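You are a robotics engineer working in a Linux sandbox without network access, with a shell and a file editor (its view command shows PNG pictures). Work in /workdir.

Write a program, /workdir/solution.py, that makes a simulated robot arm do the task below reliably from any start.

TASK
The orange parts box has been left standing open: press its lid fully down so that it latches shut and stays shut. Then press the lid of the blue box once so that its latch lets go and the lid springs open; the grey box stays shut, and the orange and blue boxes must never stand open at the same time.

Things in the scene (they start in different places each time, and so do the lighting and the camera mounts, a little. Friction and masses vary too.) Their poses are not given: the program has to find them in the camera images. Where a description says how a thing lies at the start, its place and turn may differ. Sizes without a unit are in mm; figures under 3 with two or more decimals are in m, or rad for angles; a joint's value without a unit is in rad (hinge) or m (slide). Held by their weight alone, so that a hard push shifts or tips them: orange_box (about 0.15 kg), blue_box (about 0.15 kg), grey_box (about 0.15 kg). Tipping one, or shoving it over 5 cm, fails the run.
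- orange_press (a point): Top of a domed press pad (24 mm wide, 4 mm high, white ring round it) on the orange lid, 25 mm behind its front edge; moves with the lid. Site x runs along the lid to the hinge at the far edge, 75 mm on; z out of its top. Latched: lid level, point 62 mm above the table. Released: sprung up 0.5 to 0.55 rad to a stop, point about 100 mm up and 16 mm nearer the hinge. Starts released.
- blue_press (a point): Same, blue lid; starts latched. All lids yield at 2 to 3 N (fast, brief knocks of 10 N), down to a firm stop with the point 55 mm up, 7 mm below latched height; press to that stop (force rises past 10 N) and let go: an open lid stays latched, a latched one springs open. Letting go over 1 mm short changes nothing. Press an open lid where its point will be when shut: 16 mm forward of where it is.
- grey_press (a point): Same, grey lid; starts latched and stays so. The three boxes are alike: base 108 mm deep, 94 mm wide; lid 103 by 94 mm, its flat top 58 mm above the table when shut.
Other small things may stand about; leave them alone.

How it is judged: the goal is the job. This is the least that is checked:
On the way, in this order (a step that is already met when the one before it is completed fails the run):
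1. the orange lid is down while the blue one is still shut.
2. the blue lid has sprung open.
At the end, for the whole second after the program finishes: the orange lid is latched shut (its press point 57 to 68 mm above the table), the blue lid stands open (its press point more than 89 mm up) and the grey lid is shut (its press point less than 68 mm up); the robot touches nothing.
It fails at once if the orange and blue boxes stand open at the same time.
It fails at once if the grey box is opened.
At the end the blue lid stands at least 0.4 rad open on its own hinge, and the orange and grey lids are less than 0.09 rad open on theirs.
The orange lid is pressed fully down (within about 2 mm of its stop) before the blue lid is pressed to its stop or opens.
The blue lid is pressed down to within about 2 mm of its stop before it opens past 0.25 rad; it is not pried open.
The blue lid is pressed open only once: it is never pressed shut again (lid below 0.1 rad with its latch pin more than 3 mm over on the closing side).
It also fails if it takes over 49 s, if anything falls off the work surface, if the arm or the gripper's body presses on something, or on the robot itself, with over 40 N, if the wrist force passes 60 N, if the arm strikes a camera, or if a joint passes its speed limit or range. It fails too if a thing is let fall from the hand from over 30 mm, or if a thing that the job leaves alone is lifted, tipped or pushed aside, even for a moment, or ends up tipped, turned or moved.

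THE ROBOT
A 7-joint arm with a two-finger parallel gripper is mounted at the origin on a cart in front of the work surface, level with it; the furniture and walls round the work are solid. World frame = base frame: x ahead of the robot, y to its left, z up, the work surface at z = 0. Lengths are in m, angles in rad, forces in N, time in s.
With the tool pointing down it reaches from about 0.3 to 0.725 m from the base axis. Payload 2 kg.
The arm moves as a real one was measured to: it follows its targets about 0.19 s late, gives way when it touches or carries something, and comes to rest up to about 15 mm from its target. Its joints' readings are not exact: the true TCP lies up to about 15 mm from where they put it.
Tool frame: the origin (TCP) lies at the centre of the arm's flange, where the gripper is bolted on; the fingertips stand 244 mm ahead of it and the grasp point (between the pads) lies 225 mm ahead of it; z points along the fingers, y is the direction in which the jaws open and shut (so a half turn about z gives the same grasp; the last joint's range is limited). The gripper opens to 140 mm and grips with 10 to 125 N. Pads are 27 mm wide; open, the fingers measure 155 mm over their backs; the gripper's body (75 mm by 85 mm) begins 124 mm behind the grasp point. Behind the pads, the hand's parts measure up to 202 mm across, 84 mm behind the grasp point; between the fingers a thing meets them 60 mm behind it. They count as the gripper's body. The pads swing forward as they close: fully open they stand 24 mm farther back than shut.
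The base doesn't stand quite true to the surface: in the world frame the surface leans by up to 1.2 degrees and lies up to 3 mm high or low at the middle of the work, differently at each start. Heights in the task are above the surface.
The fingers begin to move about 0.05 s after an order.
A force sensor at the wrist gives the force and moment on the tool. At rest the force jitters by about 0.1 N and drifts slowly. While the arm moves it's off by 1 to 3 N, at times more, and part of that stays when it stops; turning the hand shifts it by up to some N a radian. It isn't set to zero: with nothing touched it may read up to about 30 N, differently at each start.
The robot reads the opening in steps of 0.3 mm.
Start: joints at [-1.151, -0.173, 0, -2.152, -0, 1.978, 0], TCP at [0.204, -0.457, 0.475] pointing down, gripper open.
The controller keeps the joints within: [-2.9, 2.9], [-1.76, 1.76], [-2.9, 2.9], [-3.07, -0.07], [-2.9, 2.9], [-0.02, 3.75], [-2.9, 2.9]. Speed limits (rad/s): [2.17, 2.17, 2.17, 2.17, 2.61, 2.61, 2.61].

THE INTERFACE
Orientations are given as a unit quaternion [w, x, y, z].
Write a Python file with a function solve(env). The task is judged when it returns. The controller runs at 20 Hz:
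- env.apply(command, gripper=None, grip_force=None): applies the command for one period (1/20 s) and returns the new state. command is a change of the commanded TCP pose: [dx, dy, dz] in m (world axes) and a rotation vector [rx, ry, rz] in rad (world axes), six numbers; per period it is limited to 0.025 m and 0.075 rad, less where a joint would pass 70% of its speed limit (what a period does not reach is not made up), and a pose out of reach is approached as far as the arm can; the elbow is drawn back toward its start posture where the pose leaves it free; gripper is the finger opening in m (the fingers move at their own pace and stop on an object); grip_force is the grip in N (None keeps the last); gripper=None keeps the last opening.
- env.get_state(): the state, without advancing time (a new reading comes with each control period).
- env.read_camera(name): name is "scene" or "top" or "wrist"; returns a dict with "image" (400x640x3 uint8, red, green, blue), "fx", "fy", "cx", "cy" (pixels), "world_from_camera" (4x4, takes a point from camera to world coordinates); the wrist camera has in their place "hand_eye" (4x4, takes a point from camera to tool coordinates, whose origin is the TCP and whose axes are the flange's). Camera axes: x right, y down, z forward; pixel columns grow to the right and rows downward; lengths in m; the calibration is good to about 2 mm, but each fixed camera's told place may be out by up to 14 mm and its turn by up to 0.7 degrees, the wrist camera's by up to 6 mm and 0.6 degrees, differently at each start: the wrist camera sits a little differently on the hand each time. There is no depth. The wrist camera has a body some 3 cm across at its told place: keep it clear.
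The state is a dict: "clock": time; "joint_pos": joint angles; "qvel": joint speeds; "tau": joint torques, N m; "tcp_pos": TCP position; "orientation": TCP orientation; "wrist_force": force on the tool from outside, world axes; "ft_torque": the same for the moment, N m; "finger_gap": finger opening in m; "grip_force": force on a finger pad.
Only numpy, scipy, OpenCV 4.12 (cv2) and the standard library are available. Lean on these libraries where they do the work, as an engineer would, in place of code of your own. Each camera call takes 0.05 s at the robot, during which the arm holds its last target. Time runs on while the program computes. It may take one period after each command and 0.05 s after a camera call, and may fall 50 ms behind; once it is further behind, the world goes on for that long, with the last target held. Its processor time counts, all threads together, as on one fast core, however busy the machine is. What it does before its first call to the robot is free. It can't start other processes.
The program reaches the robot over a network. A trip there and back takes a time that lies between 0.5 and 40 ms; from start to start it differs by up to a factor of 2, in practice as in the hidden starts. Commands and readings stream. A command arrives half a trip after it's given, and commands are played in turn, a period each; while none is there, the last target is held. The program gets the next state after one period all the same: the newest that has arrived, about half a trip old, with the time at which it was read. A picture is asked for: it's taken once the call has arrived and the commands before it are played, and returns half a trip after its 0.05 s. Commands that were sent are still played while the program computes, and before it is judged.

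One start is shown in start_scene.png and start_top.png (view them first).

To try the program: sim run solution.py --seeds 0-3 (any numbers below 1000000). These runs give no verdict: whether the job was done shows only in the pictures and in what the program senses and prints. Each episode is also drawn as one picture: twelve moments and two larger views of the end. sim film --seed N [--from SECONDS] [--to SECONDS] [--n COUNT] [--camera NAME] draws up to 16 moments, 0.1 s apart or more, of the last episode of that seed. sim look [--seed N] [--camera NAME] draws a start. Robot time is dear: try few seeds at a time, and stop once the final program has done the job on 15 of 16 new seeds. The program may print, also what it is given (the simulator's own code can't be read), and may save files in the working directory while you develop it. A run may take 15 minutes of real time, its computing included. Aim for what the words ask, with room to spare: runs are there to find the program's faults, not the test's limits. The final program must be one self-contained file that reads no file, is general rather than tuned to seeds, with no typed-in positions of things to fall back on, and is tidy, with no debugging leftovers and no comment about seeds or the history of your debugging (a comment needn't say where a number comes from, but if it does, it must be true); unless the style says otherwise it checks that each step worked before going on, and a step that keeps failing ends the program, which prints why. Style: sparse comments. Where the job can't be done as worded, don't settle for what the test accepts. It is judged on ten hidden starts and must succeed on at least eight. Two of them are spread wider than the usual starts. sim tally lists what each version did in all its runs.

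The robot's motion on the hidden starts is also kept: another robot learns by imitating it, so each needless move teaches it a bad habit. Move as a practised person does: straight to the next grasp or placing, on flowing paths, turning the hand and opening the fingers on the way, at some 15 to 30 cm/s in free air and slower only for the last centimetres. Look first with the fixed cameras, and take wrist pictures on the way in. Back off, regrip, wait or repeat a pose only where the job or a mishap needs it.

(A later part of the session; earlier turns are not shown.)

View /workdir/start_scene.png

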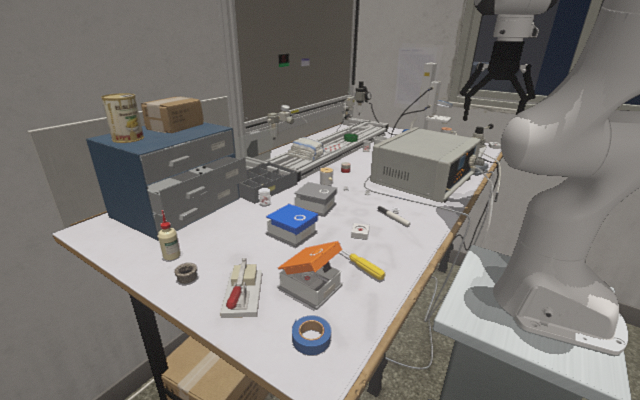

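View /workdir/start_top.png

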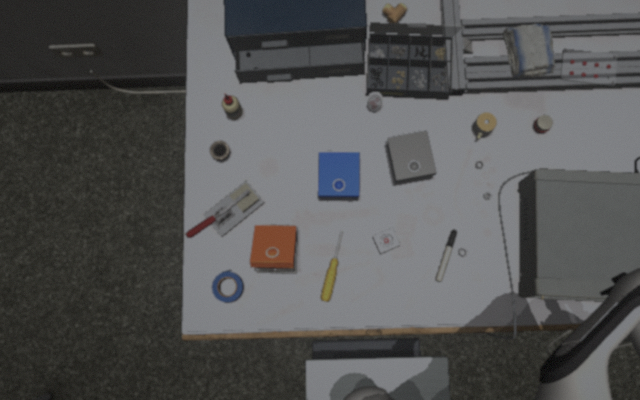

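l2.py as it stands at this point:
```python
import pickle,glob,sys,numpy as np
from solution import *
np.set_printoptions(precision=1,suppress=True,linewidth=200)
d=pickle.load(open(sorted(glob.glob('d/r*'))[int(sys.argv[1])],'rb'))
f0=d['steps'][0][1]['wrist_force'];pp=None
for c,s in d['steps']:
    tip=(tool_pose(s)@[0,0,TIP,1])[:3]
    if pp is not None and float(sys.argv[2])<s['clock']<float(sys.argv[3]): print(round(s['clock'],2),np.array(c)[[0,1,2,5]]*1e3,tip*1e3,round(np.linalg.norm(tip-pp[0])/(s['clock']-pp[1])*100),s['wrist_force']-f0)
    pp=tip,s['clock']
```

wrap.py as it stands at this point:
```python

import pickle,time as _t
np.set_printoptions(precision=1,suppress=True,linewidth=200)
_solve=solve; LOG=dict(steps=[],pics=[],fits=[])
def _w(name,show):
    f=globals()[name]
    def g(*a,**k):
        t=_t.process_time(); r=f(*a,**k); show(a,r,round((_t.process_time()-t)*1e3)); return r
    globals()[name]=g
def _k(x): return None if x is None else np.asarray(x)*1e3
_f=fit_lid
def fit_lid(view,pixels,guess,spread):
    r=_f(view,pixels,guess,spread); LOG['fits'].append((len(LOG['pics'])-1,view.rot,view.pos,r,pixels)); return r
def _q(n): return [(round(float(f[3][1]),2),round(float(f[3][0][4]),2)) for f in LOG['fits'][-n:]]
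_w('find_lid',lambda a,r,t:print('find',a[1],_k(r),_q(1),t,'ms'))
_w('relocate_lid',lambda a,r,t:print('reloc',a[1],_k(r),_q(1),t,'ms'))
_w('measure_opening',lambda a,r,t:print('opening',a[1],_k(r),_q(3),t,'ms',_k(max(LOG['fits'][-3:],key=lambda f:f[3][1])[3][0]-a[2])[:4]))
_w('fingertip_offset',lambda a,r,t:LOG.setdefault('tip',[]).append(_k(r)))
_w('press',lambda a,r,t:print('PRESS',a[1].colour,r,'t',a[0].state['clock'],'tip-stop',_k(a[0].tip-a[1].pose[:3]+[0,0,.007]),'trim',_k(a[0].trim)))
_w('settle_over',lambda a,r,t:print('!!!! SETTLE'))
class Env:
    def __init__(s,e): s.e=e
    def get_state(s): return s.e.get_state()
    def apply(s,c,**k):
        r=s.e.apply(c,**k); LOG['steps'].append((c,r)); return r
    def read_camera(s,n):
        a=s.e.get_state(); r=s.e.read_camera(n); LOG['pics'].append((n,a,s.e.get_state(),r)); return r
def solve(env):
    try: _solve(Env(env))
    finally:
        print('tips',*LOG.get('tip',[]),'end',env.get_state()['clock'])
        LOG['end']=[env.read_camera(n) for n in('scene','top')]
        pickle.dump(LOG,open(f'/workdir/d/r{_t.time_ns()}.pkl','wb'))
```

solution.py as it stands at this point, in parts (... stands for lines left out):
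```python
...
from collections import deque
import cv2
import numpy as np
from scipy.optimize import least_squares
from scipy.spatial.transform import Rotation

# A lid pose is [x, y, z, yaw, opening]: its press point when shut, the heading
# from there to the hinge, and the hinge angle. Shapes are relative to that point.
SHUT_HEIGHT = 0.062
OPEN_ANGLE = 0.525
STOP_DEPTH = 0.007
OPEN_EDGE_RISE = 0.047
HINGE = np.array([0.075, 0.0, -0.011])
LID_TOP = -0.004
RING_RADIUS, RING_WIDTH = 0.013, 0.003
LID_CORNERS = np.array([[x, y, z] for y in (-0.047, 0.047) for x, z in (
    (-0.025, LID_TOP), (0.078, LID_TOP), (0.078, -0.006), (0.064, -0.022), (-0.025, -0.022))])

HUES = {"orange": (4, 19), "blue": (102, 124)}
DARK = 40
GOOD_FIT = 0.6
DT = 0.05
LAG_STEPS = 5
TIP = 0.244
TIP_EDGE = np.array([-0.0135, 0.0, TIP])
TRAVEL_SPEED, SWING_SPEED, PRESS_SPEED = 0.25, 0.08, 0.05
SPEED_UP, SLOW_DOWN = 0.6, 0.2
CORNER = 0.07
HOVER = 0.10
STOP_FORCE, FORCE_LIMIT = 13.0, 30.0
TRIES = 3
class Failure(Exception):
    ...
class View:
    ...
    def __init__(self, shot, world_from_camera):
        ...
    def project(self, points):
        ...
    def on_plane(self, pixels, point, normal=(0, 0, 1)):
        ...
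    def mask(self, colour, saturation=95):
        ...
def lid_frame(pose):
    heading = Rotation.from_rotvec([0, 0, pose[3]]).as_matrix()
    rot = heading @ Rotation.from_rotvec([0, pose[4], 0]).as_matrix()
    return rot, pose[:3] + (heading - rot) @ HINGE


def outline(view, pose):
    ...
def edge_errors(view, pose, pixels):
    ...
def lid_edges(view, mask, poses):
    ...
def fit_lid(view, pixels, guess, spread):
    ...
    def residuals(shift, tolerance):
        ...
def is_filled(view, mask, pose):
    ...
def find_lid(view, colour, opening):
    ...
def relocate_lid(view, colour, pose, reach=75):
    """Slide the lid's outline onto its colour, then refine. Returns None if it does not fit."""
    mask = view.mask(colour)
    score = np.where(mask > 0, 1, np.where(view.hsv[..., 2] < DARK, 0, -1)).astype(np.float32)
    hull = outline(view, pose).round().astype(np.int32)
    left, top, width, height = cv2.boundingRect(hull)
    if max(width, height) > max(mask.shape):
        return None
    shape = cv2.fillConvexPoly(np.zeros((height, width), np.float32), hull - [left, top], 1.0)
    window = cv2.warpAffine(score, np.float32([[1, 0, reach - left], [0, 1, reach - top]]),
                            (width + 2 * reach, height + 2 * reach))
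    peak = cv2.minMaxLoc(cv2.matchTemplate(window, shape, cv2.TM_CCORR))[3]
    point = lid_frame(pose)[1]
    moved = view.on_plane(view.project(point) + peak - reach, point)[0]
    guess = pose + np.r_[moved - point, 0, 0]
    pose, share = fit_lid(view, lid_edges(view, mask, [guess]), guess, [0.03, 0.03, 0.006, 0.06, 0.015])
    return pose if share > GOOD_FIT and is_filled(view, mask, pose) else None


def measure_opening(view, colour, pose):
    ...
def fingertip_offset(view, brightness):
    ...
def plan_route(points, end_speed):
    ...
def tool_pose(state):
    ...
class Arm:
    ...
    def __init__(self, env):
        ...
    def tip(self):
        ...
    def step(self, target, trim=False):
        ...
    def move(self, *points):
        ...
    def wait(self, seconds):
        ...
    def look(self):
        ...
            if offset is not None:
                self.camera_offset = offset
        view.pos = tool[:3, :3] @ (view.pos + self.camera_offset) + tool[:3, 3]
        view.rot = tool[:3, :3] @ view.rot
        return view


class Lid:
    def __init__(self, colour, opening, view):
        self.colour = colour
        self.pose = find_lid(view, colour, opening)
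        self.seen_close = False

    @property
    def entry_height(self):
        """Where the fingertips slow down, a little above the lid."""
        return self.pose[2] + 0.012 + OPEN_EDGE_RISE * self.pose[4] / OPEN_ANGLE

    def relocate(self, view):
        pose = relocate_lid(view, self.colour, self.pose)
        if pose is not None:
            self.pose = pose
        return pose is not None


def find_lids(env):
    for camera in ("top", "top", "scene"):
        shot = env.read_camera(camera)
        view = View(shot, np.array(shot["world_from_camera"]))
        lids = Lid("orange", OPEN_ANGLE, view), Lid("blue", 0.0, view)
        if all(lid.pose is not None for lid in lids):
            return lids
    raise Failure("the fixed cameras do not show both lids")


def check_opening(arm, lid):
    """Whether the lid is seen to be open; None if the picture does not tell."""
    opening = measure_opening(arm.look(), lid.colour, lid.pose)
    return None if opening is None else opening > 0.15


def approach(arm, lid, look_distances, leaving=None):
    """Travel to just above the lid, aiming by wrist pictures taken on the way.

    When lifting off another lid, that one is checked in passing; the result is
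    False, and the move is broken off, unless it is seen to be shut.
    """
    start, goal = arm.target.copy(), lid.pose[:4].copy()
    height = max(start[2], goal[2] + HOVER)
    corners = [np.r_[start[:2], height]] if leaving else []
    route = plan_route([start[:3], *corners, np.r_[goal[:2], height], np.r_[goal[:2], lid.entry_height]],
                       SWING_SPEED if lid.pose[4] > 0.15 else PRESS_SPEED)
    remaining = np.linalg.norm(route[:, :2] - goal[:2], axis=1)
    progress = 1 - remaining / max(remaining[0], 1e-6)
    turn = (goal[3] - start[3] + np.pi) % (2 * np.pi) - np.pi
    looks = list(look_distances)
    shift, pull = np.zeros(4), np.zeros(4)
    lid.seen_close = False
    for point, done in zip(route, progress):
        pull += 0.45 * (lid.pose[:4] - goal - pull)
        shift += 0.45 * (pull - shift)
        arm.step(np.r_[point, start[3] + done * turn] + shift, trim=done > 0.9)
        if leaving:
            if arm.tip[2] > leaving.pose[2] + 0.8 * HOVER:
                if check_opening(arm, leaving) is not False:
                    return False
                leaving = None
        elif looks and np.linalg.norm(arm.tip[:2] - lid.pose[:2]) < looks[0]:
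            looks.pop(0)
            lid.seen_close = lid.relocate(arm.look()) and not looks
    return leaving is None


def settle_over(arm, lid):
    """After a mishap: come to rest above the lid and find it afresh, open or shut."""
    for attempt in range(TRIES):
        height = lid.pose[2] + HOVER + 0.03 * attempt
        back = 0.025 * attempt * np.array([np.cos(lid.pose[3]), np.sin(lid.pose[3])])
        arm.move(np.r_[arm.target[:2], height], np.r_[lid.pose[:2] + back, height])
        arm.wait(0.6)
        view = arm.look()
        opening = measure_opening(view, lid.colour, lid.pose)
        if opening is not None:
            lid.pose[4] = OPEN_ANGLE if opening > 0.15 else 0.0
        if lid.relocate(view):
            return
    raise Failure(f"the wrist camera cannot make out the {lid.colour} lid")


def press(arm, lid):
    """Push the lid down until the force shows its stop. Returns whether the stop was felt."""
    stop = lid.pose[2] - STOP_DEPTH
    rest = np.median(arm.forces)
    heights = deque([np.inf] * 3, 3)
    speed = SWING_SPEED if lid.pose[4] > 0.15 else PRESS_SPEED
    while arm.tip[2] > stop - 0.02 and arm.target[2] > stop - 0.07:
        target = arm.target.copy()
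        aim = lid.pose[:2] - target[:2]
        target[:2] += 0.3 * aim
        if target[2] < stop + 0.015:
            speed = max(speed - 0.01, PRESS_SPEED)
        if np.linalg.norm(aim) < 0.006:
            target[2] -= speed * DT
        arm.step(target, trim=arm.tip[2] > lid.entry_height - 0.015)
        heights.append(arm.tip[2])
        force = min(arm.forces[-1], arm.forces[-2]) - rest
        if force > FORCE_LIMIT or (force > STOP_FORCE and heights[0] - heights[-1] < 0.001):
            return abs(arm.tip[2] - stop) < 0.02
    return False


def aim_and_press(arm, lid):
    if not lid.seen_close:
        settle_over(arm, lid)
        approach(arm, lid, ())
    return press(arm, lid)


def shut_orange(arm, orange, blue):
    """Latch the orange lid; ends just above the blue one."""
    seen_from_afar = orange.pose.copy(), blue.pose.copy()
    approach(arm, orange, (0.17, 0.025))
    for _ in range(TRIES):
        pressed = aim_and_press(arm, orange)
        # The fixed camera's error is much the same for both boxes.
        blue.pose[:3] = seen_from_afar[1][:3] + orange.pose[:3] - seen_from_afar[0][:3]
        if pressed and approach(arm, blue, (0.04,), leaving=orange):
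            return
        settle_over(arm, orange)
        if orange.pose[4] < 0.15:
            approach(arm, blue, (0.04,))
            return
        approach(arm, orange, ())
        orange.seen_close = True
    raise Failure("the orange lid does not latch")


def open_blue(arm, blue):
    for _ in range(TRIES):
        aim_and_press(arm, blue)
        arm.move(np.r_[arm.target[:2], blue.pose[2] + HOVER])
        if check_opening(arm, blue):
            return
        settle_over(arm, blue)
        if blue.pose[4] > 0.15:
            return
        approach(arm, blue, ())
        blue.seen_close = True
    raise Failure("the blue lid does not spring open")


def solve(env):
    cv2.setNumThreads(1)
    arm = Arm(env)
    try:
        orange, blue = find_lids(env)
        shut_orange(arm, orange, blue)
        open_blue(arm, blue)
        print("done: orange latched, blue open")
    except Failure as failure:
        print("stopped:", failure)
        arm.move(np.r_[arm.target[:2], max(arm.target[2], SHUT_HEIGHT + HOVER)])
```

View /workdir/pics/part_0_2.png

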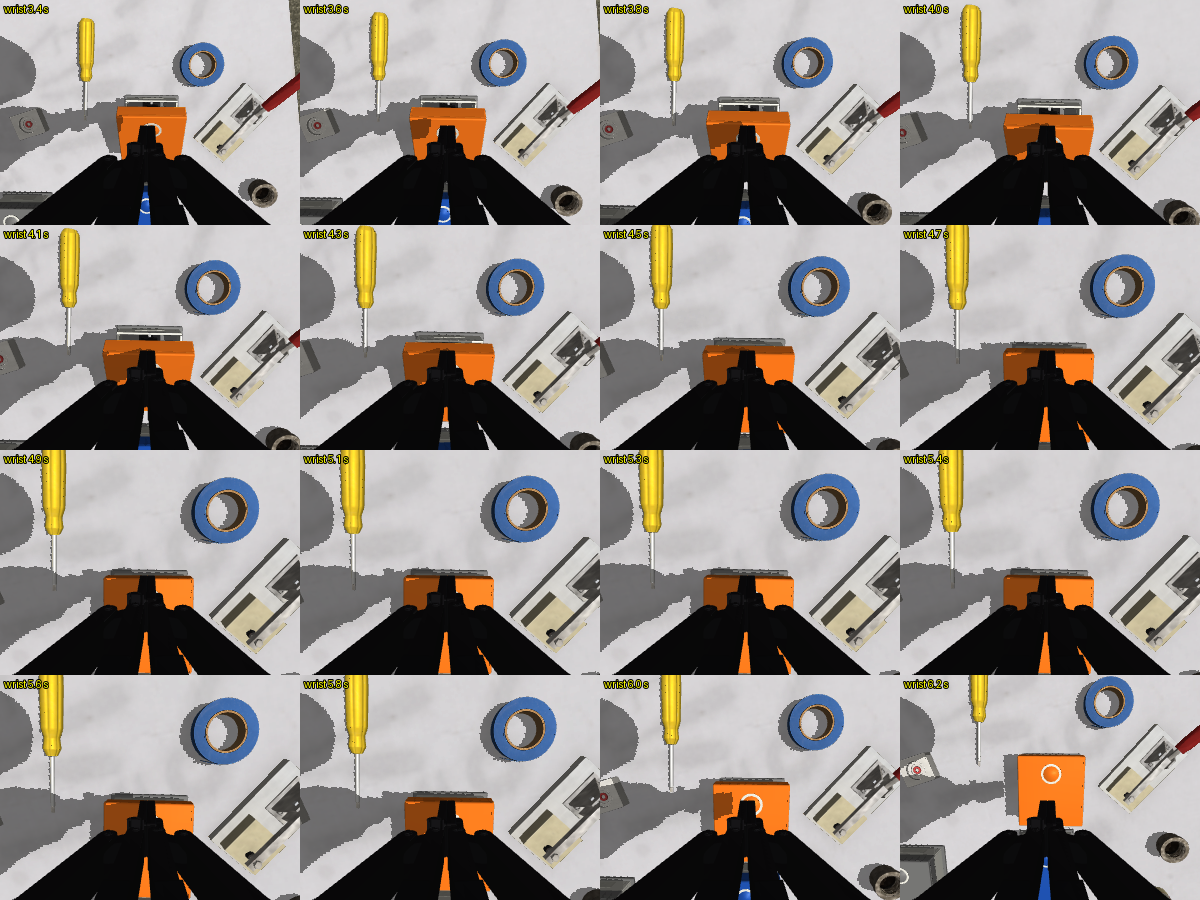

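```bash
cd /workdir; python3 - <<'E'
s=open('solution.py').read()
def rep(a,b):
    global s
    assert s.count(a)==1,a
    s=s.replace(a,b)
rep('''    heading = Rotation.from_rotvec([0, 0, pose[3]]).as_matrix()
    rot = heading @ Rotation.from_rotvec([0, pose[4], 0]).as_matrix()
''','''    heading = cv2.Rodrigues(np.array([0, 0, pose[3]]))[0]
    rot = heading @ cv2.Rodrigues(np.array([0, pose[4], 0]))[0]
''')
rep("OPEN_EDGE_RISE = 0.047\n","AJAR = 0.15\n")
rep('''    pose, share = fit_lid(view, lid_edges(view, mask, [guess]), guess, [0.03, 0.03, 0.006, 0.06, 0.015])
    return pose if share > GOOD_FIT and is_filled(view, mask, pose) else None''','''    found, share = fit_lid(view, lid_edges(view, mask, [guess]), guess, [0.03, 0.03, 0.006, 0.06, 0.015])
    if share > GOOD_FIT and abs(found[2] - pose[2]) < 0.025 and is_filled(view, mask, found):
        return found
    return None''')
a=s.index("class Lid:")
s=s[:a]+'''class Lid:
    def __init__(self, colour, opening, view):
        self.colour = colour
        self.pose = find_lid(view, colour, opening)
        self.seen_close = False

    @property
    def is_open(self):
        return self.pose[4] > AJAR

    @property
    def entry(self):
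        """Where the press begins, a little above the press point, as [x, y, z, yaw]."""
        return np.r_[lid_frame(self.pose)[1] + [0, 0, 0.015], self.pose[3]]

    @property
    def entry_speed(self):
        return SWING_SPEED if self.is_open else PRESS_SPEED

    def track(self, height):
        """The press point's place when it has been pushed down to this height."""
        arc = np.array([lid_frame(np.r_[self.pose[:4], opening])[1]
                        for opening in np.linspace(0, max(self.pose[4], 0), 6)])
        return np.array([np.interp(height, arc[:, 2], axis) for axis in arc.T[:2]])

    def relocate(self, view):
        pose = relocate_lid(view, self.colour, self.pose)
        if pose is not None:
            self.pose = pose
        return pose is not None

    def is_seen(self, view, expect_open):
        opening = measure_opening(view, self.colour, self.pose)
        return opening is not None and (opening > AJAR) == expect_open


def find_lids(env):
    for camera in ("top", "top", "scene"):
        shot = env.read_camera(camera)
        view = View(shot, np.array(shot["world_from_camera"]))
        lids = Lid("orange", OPEN_ANGLE, view), Lid("blue", 0.0, view)
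        if all(lid.pose is not None for lid in lids):
            return lids
    raise Failure("the fixed cameras do not show both lids")


def approach(arm, lid, look_distances=(), leaving=None):
    """Travel to the lid's entry, aiming by wrist pictures taken at the given distances from it.

    When leaving another lid, that one is checked in passing: unless it is seen
    to be shut, the move is broken off and the result is False.
    """
    start, goal = arm.target, lid.entry
    height = max(start[2], lid.pose[2] + HOVER)
    lift = [np.r_[start[:2], height]] if leaving else []
    route = plan_route([start[:3], *lift, np.r_[goal[:2], height], goal[:3]], lid.entry_speed)
    remaining = np.linalg.norm(route[:, :2] - goal[:2], axis=1)
    progress = 1 - remaining / max(remaining[0], 1e-6)
    turn = (goal[3] - start[3] + np.pi) % (2 * np.pi) - np.pi
    looks = list(look_distances)
    lid.seen_close = not looks
    pull, correction = np.zeros(4), np.zeros(4)
    for point, done in zip(route, progress):
        pull += 0.45 * (lid.entry - goal - pull)
        correction += 0.45 * (pull - correction)
        arm.step(np.r_[point, start[3] + done * turn] + correction, trim=done > 0.9)
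        if leaving:
            if arm.tip[2] > height - 0.02:
                if not leaving.is_seen(arm.look(), expect_open=False):
                    return False
                leaving = None
        elif looks and np.linalg.norm(arm.tip[:2] - lid.entry[:2]) < looks[0]:
            looks.pop(0)
            lid.seen_close = lid.relocate(arm.look()) and not looks
    return leaving is None


def inspect(arm, lid):
    """After a mishap: come to rest above the lid and find it afresh, open or shut."""
    heading = np.array([np.cos(lid.pose[3]), np.sin(lid.pose[3])])
    for attempt in range(TRIES):
        height = lid.pose[2] + HOVER + 0.03 * attempt
        arm.move(np.r_[arm.target[:2], height], np.r_[lid.pose[:2] + 0.025 * attempt * heading, height])
        arm.wait(0.6)
        view = arm.look()
        lid.relocate(view)
        opening = measure_opening(view, lid.colour, lid.pose)
        if opening is not None:
            lid.pose[4] = OPEN_ANGLE if opening > AJAR else 0.0
            if lid.relocate(view):
                return
    raise Failure(f"the wrist camera cannot make out the {lid.colour} lid")


def press(arm, lid):
    """Push the lid down until the force shows its stop. Returns whether the stop was felt.

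    The fingertips follow the lid's arc: they grip it, and would drag the box if they went straight down.
    """
    if not lid.seen_close:
        inspect(arm, lid)
        approach(arm, lid)
    stop = lid.pose[2] - STOP_DEPTH
    rest = np.median(arm.forces)
    heights = deque([np.inf] * 3, 3)
    speed = lid.entry_speed
    while arm.tip[2] > stop - 0.02 and arm.target[2] > stop - 0.07:
        target = arm.target.copy()
        if target[2] < stop + 0.015:
            speed = max(speed - 0.01, PRESS_SPEED)
        off_track = target[:2] - lid.track(target[2])
        if np.linalg.norm(off_track) < 0.006:
            target[2] -= speed * DT
        target[:2] = lid.track(target[2]) + 0.7 * off_track
        arm.step(target, trim=arm.tip[2] > lid.entry[2] - 0.015)
        heights.append(arm.tip[2])
        force = min(arm.forces[-1], arm.forces[-2]) - rest
        if force > FORCE_LIMIT or (force > STOP_FORCE and heights[0] - heights[-1] < 0.001):
            return abs(arm.tip[2] - stop) < 0.02
    return False


def shut_orange(arm, orange, blue):
    """Latch the orange lid; ends at the blue lid's entry."""
    # The fixed camera's error is much the same for both boxes.
    orange_to_blue = blue.pose[:3] - orange.pose[:3]
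    approach(arm, orange, (0.17, 0.025))
    blue.pose[:3] = orange.pose[:3] + orange_to_blue
    for _ in range(TRIES):
        if press(arm, orange) and approach(arm, blue, (0.04,), leaving=orange):
            return
        inspect(arm, orange)
        if not orange.is_open:
            approach(arm, blue, (0.04,))
            return
        approach(arm, orange)
    raise Failure("the orange lid does not latch")


def open_blue(arm, blue):
    for _ in range(TRIES):
        press(arm, blue)
        arm.move(np.r_[arm.target[:2], blue.pose[2] + HOVER])
        if blue.is_seen(arm.look(), expect_open=True):
            return
        inspect(arm, blue)
        if blue.is_open:
            return
        approach(arm, blue)
    raise Failure("the blue lid does not spring open")


def solve(env):
    cv2.setNumThreads(1)
    arm = Arm(env)
    try:
        orange, blue = find_lids(env)
        shut_orange(arm, orange, blue)
        open_blue(arm, blue)
        print("done: orange latched, blue open")
    except Failure as failure:
        print("stopped:", failure)
        arm.move(np.r_[arm.target[:2], max(arm.target[2], SHUT_HEIGHT + HOVER)])
'''
open('solution.py','w').write(s)
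E
sed -i "s/'settle_over'/'inspect'/" wrap.py; cat solution.py wrap.py > dev.py; sim run dev.py --seeds 13-14; sim run dev.py --seeds 20; sim run dev.py --seeds 23
```

```text
seed 13: ran (10.65 s)
  peaks (forces smoothed over 0.04 s; joint_speed as a share of its limit): {'wrist_N': 19.67, 'joint_speed': 0.25}
  printed:
    find orange [ 641.8  -95.    61.9 -351.8  530.4] [(0.89, 0.53)] 14 ms
    find blue [ 579.3   67.6   61.9 -361.2   -0.3] [(0.98, -0.0)] 20 ms
    reloc orange [ 634.  -111.4   63.4 -374.5  527.6] [(0.84, 0.53)] 15 ms
    reloc orange [ 633.7 -111.3   62.  -372.1  527.1] [(0.91, 0.53)] 12 ms
    PRESS orange True t 4.8417 tip-stop [ 1.1 -2.  -1.7] trim [ 1.7 -3.3  0.   0. ]
    opening orange 54.24789139469589 [(1.0, 0.05), (1.0, 0.06), (0.37, 0.41)] 25 ms [ 3.3 -1.  -0.8 19.4]
    reloc blue [ 572.7   52.8   62.4 -366.6    5.2] [(1.0, 0.01)] 12 ms
    PRESS blue True t 7.9667 tip-stop [-0.7  1.1 -0.5] trim [1.3 2.4 0.  0. ]
    opening blue 560.9113230823164 [(0.97, 0.56), (0.97, 0.56), (0.97, 0.56)] 27 ms [ 1.1  1.3  0.6 -2.2]
    done: orange latched, blue open
    tips [-1.1  4.4  0. ] [-1.1  4.4  0. ] [-1.1  4.4  0. ] [-1.1  4.4  0. ] [-1.1  4.4  0. ] end 9.2333
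seed 14: ran (10.34 s)
  peaks (forces smoothed over 0.04 s; joint_speed as a share of its limit): {'wrist_N': 21.63, 'joint_speed': 0.47}
  printed:
    find orange [ 584.4  -49.6   61.9 -335.   529. ] [(0.89, 0.53)] 11 ms
    find blue [425.5 -50.4  61.9 407.2  -1.5] [(0.99, -0.0)] 8 ms
    reloc orange [ 591.6  -74.3   63.  -365.9  515.6] [(0.87, 0.52)] 16 ms
    reloc orange [ 590.5  -74.4   65.5 -368.9  510.7] [(0.88, 0.51)] 13 ms
    PRESS orange True t 4.6917 tip-stop [ 0.3 -0.1 -0.8] trim [ 1.6 -3.1  0.   0. ]
    opening orange 12.834148557555611 [(1.0, 0.01), (1.0, 0.01), (1.0, 0.02)] 35 ms [ 3.7 -4.6 -0.7 35.6]
    reloc blue [432.  -73.9  61.2 395.   -1.5] [(1.0, -0.0)] 8 ms
    PRESS blue True t 7.6583 tip-stop [-0.2  0.3  1.9] trim [1.4 3.7 0.  0. ]
    opening blue 573.2027973005519 [(0.91, 0.57), (0.91, 0.58), (0.91, 0.58)] 30 ms [-1.2 -0.9  1.5  9.9]
    done: orange latched, blue open
    tips [-3.9  2.   0. ] [-3.9  2.   0. ] [-3.9  2.   0. ] [-3.9  2.   0. ] [-3.9  2.   0. ] end 8.925
seed 13 drawn, picture: /workdir/pics/film_7_13.png
seed 14 drawn, picture: /workdir/pics/film_7_14.png
2 run
seed 20: ran (12.59 s)
  peaks (forces smoothed over 0.04 s; joint_speed as a share of its limit): {'wrist_N': 17.15, 'joint_speed': 0.43}
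  printed:
    find orange [602.  268.7  61.9 169.2 528.4] [(0.9, 0.53)] 13 ms
    find blue [ 491.9 -160.1   61.9  347.3   -1.3] [(0.88, -0.0)] 16 ms
    reloc orange [616.7 273.3  66.8 155.4 515.1] [(0.77, 0.52)] 12 ms
    reloc orange [615.6 274.8  65.4 161.5 510.2] [(0.88, 0.51)] 14 ms
    PRESS orange True t 5.7333 tip-stop [ 4.8 -0.5 -2.4] trim [2.  1.6 0.  0. ]
    opening orange 15.062438332399173 [(1.0, 0.02), (1.0, 0.02), (1.0, 0.02)] 33 ms [ 6.6  0.9 -0.4 -3.4]
    reloc blue [ 496.7 -157.4   69.2  347.8   -3.9] [(1.0, -0.0)] 11 ms
    PRESS blue True t 9.9167 tip-stop [-0.1  0.2 -2.5] trim [1.8 2.2 0.  0. ]
    opening blue 505.7119703760375 [(0.48, 0.3), (0.93, 0.51), (0.93, 0.51)] 28 ms [ 2.2  1.1  1.5 16.3]
    done: orange latched, blue open
    tips [-1.6  0.4  0. ] [-2.2  0.9  0. ] [-2.2  0.6  0. ] [-2.2  0.6  0. ] [-2.2  0.6  0. ] end 11.175
seed 20 drawn, picture: /workdir/pics/film_8_20.png
1 run
seed 23: ran (11.77 s)
  peaks (forces smoothed over 0.04 s; joint_speed as a share of its limit): {'wrist_N': 19.1, 'joint_speed': 0.35}
  printed:
    find orange [594.9 213.9  61.9  93.6 529.4] [(0.93, 0.53)] 10 ms
    find blue [604.1  23.5  61.9  19.6   0.4] [(0.99, 0.0)] 8 ms
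    reloc orange [603.2 218.7  70.5  67.7 513.5] [(0.78, 0.51)] 14 ms
    reloc orange [601.5 219.3  73.1  78.8 507.4] [(0.91, 0.51)] 8 ms
    PRESS orange True t 5.725 tip-stop [ 1.9 -3.  -8.2] trim [ 2.6 -0.5  0.   0. ]
    opening orange -2.0680283401609554 [(1.0, -0.0), (1.0, -0.0), (1.0, 0.0)] 36 ms [ 5.3 -1.1 -1.  21.4]
    reloc blue [611.1  26.9  72.2  23.9  -3. ] [(1.0, -0.0)] 10 ms
    PRESS blue True t 9.0417 tip-stop [-0.5 -1.6 -4.9] trim [0.8 5.7 0.  0. ]
    opening blue 524.6340098667058 [(0.35, 0.33), (0.93, 0.52), (0.93, 0.53)] 27 ms [ 0.5  1.1  0.9 -7.6]
    done: orange latched, blue open
    tips [-4.4  1.7  0. ] [-4.4  1.7  0. ] [-4.4  1.7  0. ] [-4.4  1.7  0. ] [-4.4  1.7  0. ] end 10.35
seed 23 drawn, picture: /workdir/pics/film_9_23.png
1 run
```

View /workdir/pics/film_8_20.png

```bash
cd /workdir; cat > sheet.py <<'E'
import pickle,glob,sys
from solution import *
rows=[]
for f in sorted(glob.glob('d/r*'))[int(sys.argv[1]):][:8]:
    d=pickle.load(open(f,'rb'));row=[]
    for i,(n,a,b,c) in enumerate(d['pics']):
        fs=[x for x in d['fits'] if x[0]==i]
        if n!='wrist' or not fs: continue
        _,R,p,(pose,q),px=max(fs,key=lambda x:x[3][1])
        v=View(c,np.eye(4));v.rot,v.pos=R,p;im=c['image'].copy();e=edge_errors(v,pose,px)
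        o=outline(v,pose)
        cv2.polylines(im,[(o*16).astype(np.int32)],True,(0,255,0),1,cv2.LINE_AA,4)
        for u,k in zip(px.astype(int),e):
            if abs(k)>2: im[u[1],u[0]]=(255,0,255)
        cx,cy=o.mean(0);row.append(cv2.resize(cv2.getRectSubPix(im,(200,180),(int(cx)+.5,int(cy)+.5)),None,fx=1.9,fy=1.9))
    rows.append(np.hstack((row+[row[0]*0]*5)[:5]))
cv2.imwrite('m.png',np.vstack(rows)[...,::-1])
E
python3 sheet.py -4; python3 l2.py -2 0 12 | awk 'NR%2==0'
```

View /workdir/m.png

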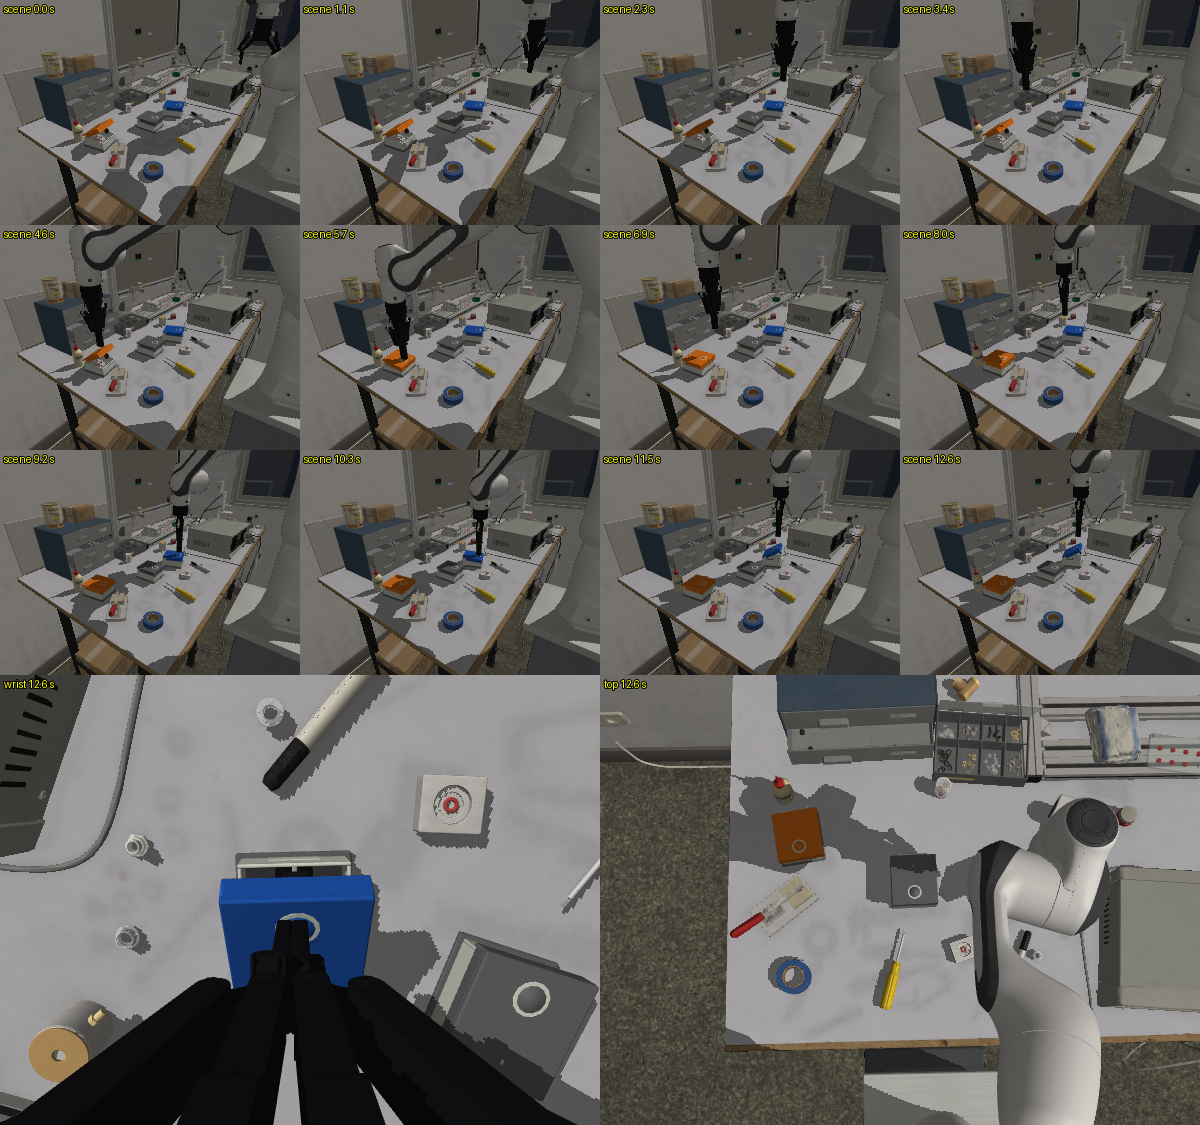

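```text
0.21 [2.2 3.9 0.  7.1] [ 204.2 -457.   231.8] 0 [-0.1  0.1 -0.3]
0.31 [ 3.7  6.5  0.  11.8] [ 205.5 -456.3  231.8] 2 [-0.4 -0.1  0.6]
0.41 [ 5.2  9.1  0.  16.6] [ 209.9 -453.1  231.2] 7 [-1.2  0.4 -0.2]
0.51 [ 6.2 10.9  0.  19.7] [ 217.6 -444.4  229.9] 13 [-1.2 -0.7 -0.5]
0.61 [ 6.2 10.9  0.  19.7] [ 228.5 -429.7  228.9] 20 [-0.9 -1.5 -1.6]
0.71 [ 6.2 10.9  0.  19.7] [ 242.3 -410.1  228.9] 25 [-1.3  0.1  0.6]
0.81 [ 6.2 10.9  0.  19.7] [ 256.9 -388.   229.6] 27 [-2.  -0.4 -0.9]
0.91 [ 6.2 10.9  0.  19.7] [ 270.6 -365.5  230.4] 26 [-1.3 -0.6 -1.3]
1.01 [ 6.2 10.9  0.  19.7] [ 283.5 -343.2  230.9] 26 [0.5 1.3 1.5]
1.11 [ 6.2 10.9  0.  19.7] [ 295.9 -321.   231.1] 25 [-0.   0.4  0.8]
1.21 [ 6.2 10.9  0.  19.7] [ 308.1 -298.8  231. ] 25 [-3.3  2.5  1. ]
1.31 [ 6.2 10.9  0.  19.7] [ 320.4 -276.5  230.9] 25 [-2.1 -0.1 -0.7]
1.41 [ 6.2 10.9  0.  19.7] [ 332.8 -254.3  230.9] 25 [ 0.4 -0.4  0.3]
1.51 [ 6.2 10.9  0.  19.7] [ 345.2 -232.   230.9] 25 [-0.8 -1.1 -0.5]
1.61 [ 6.2 10.9  0.  19.7] [ 357.6 -209.8  231. ] 25 [-1.6 -1.2 -0.6]
1.71 [ 6.2 10.9  0.  19.7] [ 369.8 -187.6  230.9] 25 [-0.4  0.6  0.1]
1.81 [ 6.2 10.9  0.  19.7] [ 380.5 -164.8  230. ] 25 [-1.3  1.6 -1.5]
1.91 [ 6.2 10.9  0.  19.7] [ 389.6 -142.   229. ] 24 [ 0.7  1.9 -0.9]
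2.01 [ 6.2 10.9  0.  19.7] [ 398.4 -119.7  229.2] 24 [-2.1  0.8  1. ]
2.11 [ 6.2 10.9  0.  19.7] [408.  -97.8 230.4] 24 [-0.7  0.5  0.6]
2.21 [ 6.2 10.9  0.  19.7] [418.3 -76.2 231.7] 24 [-1.8 -1.   1. ]
2.31 [ 6.2 10.9  0.  19.7] [429.2 -54.3 232.5] 25 [-0.8 -2.5  0.4]
2.41 [ 6.2 10.9  0.  19.7] [440.3 -31.7 233. ] 25 [-2.5  0.5  0.1]
2.51 [ 6.2 10.9  0.  19.7] [451.6  -8.5 233.2] 26 [-1.7 -0.4 -0.4]
2.61 [ 6.2 10.9  0.  19.7] [463.   15.1 233.5] 26 [-1.8 -2.2 -0.5]
2.71 [ 6.2 10.9  0.  19.7] [474.5  37.2 233.8] 25 [-1.3  0.7  0.9]
2.81 [ 6.2 10.9  0.  19.7] [486.2  58.6 234.1] 24 [-1.8  0.2  1.1]
2.91 [ 6.2 10.9  0.  19.7] [498.3  79.7 234.4] 24 [-1.  -0.2  1.5]
3.01 [ 6.2 10.9  0.  19.7] [511.  100.8 234.5] 25 [-2.5 -1.7 -0.1]
3.11 [ 6.2 10.9  0.  19.7] [524.4 122.3 234.6] 25 [-0.1 -1.4  0.7]
3.27 [ 9.  11.7  0.8 17. ] [546.8 156.9 234.5] 26 [-0.2 -1.   0.3]
3.37 [ 8.8 11.7  0.8 17.2] [558.2 175.2 233.4] 20 [-2.5 -0.8 -0.1]
3.47 [ 7.4 11.1 -1.6 18.2] [570.  191.4 234.4] 21 [-2.2 -3.6 -0.9]
3.57 [ 5.7  9.2 -5.6 15.8] [584.1 211.7 237.3] 26 [-1.7 -2.8  1.1]
3.67 [ 3.3  5.5 -8.8  9.7] [598.7 234.  237.2] 27 [-1.1 -1.6  1.6]
3.77 [ 1.4  2.3 -9.5  4.1] [611.6 254.1 228.8] 25 [-1.1  0.7  3.7]
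3.93 [ 0.1  0.8 -9.2  2.1] [619.3 271.  196.7] 22 [ 0.3 -2.   0.2]
4.03 [-0.2  0.3 -8.1  1.1] [621.  274.1 178.2] 17 [-0.8 -0.2 -0.7]
4.13 [ 0.9  0.1 -6.9  0.6] [624.  275.8 164.3] 14 [-1.2 -2.5 -0.9]
4.23 [ 0.6  0.1 -5.8  0.2] [627.2 276.6 152. ] 13 [-0.4 -2.5 -0.4]
4.33 [ 0.3  0.  -4.7  0.1] [629.3 276.7 139.6] 12 [-1.9 -1.7 -1. ]
4.43 [ 0.   0.1 -4.   0. ] [630.7 276.5 127.9] 12 [-1.1 -1.4 -1.1]
4.53 [-0.1  0.1 -4.   0. ] [631.4 276.  118.5] 9 [-0.9  0.4  0.5]
4.63 [-2.9 -0.3 -4.   0. ] [632.3 275.4 111.3] 7 [-1.  -1.5 -0.6]
4.73 [-2.5 -0.1 -4.   0. ] [632.6 275.  104.5] 7 [-1.2 -1.8  2.3]
4.83 [-1.8  0.  -4.   0. ] [630.6 274.8  97.5] 7 [-2.4 -2.3  3.3]
4.93 [-1.1 -0.2 -4.   0. ] [628.  275.2  89.6] 9 [-2.7 -2.4  3.3]
5.03 [-0.5 -0.1 -3.   0. ] [625.  275.2  81.1] 9 [-2.6 -2.2  2.5]
5.13 [-0.   0.  -2.5  0. ] [622.7 274.7  73.3] 8 [-1.9 -1.5  1.8]
5.23 [-0.   0.  -2.5  0. ] [621.5 274.5  67.5] 5 [-2.4 -1.6  3.4]
5.33 [-0.   0.  -2.5  0. ] [620.9 274.3  63.7] 4 [-1.8 -2.2  2.4]
5.43 [-0.   0.  -2.5  0. ] [620.6 274.2  60.4] 3 [-2.2 -0.9  2.1]
5.53 [-0.   0.  -2.5  0. ] [620.4 274.2  57.1] 3 [-2.8 -1.5  5.4]
5.63 [-0.   0.  -2.5  0. ] [620.3 274.3  56.2] 0 [-3.7 -2.1 10.8]
5.73 [-0.   0.  -2.5  0. ] [620.3 274.3  56. ] 0 [-4.6 -2.5 13.5]
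5.83 [0. 0. 3. 0.] [620.3 274.3  55.8] 0 [-5.4 -2.8 15.7]
5.93 [0. 0. 6. 0.] [620.4 274.3  56.1] 0 [-4.6 -2.8 12.4]
6.03 [0. 0. 9. 0.] [620.5 274.3  56.6] 1 [-4.4 -2.7  7.1]
6.13 [ 0.  0. 12.  0.] [620.8 274.4  57.7] 1 [-2.6 -1.8  1.3]
6.23 [-0.2 -0.7 12.5  0.3] [622.3 275.   62.6] 7 [-1.8 -1.6  0.3]
6.33 [-1.1 -4.1 11.7  1.8] [623.8 274.8  76.7] 17 [-2.6 -2.2 -0.7]
6.43 [-2.2 -8.6  8.7  3.7] [624.7 273.1  99.5] 25 [-2.8 -2.   0.3]
6.53 [ -2.9 -11.5   4.    5. ] [624.9 267.  125.6] 27 [-1.1 -0.9 -1.2]
6.63 [ -3.1 -12.1   0.6   5.2] [624.5 254.4 148.9] 26 [-1.9  1.   1.8]
6.8 [ -3.1 -12.1   0.    5.3] [621.4 221.  167.8] 22 [-1.2 -2.9  1. ]
6.9 [ -3.1 -12.1   0.    5.3] [615.3 201.1 168.2] 21 [-2.  -1.1  0.8]
7.0 [ -3.1 -12.1   0.    5.3] [606.7 179.3 165.2] 24 [-2.3 -1.9  2.4]
7.1 [ -3.1 -12.1   0.    5.3] [599.3 155.4 162.9] 25 [-2.3 -1.7 -1. ]
7.2 [ -3.1 -12.1   0.    5.3] [592.9 130.  162. ] 26 [ 1.3 -1.6  0.3]
7.3 [ -3.1 -12.1   0.    5.3] [586.4 104.2 162.2] 27 [-1.1 -0.1  0.4]
7.4 [ -3.1 -12.1   0.    5.3] [579.4  78.7 162.8] 26 [-2.1 -0.9  0.8]
7.5 [ -3.1 -12.1   0.    5.3] [572.1  53.8 163.3] 26 [-1.3 -2.5  1.7]
7.6 [ -3.1 -12.1   0.    5.3] [564.7  29.2 163.6] 26 [-0.5 -2.8 -1.2]
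7.7 [ -3.1 -12.1   0.    5.3] [557.4   4.8 163.8] 25 [-1.1 -1.4 -0.4]
7.8 [ -3.1 -12.1   0.    5.3] [550.1 -19.5 163.8] 25 [-1.5 -1.   0. ]
7.9 [ -3.1 -11.9   0.    5.2] [543.  -43.7 163.8] 25 [-2.7 -1.2  0.7]
8.0 [ -2.8 -10.8  -1.3   4.7] [535.8 -67.7 163.8] 25 [-3.3 -0.8  0.8]
8.1 [-2.4 -9.2 -3.7  4. ] [529.  -91.2 163.7] 24 [-2.5 -2.6  2.1]
8.2 [-1.7 -6.6 -6.1  2.9] [ 522.9 -113.2  162. ] 22 [-0.7 -2.5  0.4]
8.37 [-2.7 -4.3 -6.5  1.7] [ 513.7 -141.7  151.5] 18 [-1.6 -3.   0.9]
8.47 [-2.  -2.1 -6.3  0.7] [ 508.6 -149.7  143.5] 11 [-2.1 -3.4  0.4]
8.57 [-0.9 -0.7 -5.8  0.2] [ 505.5 -153.4  134.5] 11 [-2.4 -3.1 -0.4]
8.67 [-0.3 -0.1 -4.9  0. ] [ 502.3 -155.8  123.3] 12 [-2.5 -2.  -0. ]
8.77 [-0.3  0.  -4.   0. ] [ 499.5 -157.4  111.4] 12 [-2.7 -3.3 -0.8]
8.87 [-0.1  0.1 -2.4  0. ] [ 497.6 -158.2  100.5] 11 [-2.9 -2.6  0.2]
8.97 [ 0.   0.1 -2.5  0. ] [ 496.4 -158.3   91.6] 8 [-2.8 -2.2 -0.4]
9.07 [ 0.1  0.1 -2.5  0. ] [ 496.1 -157.9   85.2] 6 [-1.7 -1.6 -0.2]
9.17 [ 0.1  0.  -2.5  0. ] [ 496.3 -157.4   80.5] 5 [-2.3 -2.3 -0.4]
9.27 [ 0.  -0.  -2.5  0. ] [ 496.7 -157.1   76.3] 4 [-1.8 -1.6  0.5]
9.37 [-0.  -0.  -2.5  0. ] [ 496.9 -156.9   71.9] 4 [-1.9 -2.3  1. ]
9.47 [-0.  -0.1 -2.5  0. ] [ 496.9 -156.9   67.2] 5 [-2.6 -2.4  2.6]
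9.57 [-0.  -0.  -2.5  0. ] [ 496.6 -157.1   63.4] 4 [-2.5 -2.3  3.1]
9.67 [-0.  -0.  -2.5  0. ] [ 496.6 -157.1   61. ] 2 [-4.2 -1.9  6.9]
9.77 [-0.  -0.  -2.5  0. ] [ 496.6 -157.1   60.2] 1 [-4.7 -1.8  9.9]
9.87 [-0.  -0.  -2.5  0. ] [ 496.6 -157.1   59.8] 0 [-5.9 -1.7 13.3]
9.97 [0.  0.  1.5 0. ] [ 497.3 -157.4   59.7] 1 [-5.9 -1.4 15.2]
10.07 [0.  0.  4.5 0. ] [ 498.1 -157.6   59.5] 1 [-6.4 -1.9 16.7]
10.17 [0.  0.  7.5 0. ] [ 498.2 -157.7   59.7] 0 [-6.8 -1.5 14.1]
10.27 [ 0.   0.  10.4  0. ] [ 498.6 -157.7   60.5] 1 [-3.8 -2.4  5.8]
10.37 [0.  0.  9.3 0. ] [ 499.7 -157.9   62.1] 3 [-2.5 -3.2  1.2]
10.47 [0.  0.  8.3 0. ] [ 501.2 -157.7   69. ] 9 [-2.8 -3.3 -0.3]
10.57 [0.  0.  7.3 0. ] [ 503.1 -157.4   83. ] 16 [-0.9 -1.8 -0.1]
10.67 [0.  0.  6.2 0. ] [ 505.  -157.   100.8] 18 [-2.1 -1.5 -1.3]
10.77 [0.  0.  5.2 0. ] [ 506.  -156.7  118.6] 17 [-1.3 -1.9  1.2]
10.87 [0.  0.  4.1 0. ] [ 506.2 -156.3  133.8] 14 [-2.4 -2.3  1.3]
10.97 [0.  0.  3.1 0. ] [ 505.9 -155.9  145.6] 11 [-1.3 -3.  -0.3]
11.07 [0.  0.  1.9 0. ] [ 505.7 -155.6  154.2] 8 [-2.8 -2.7 -0.4]
```

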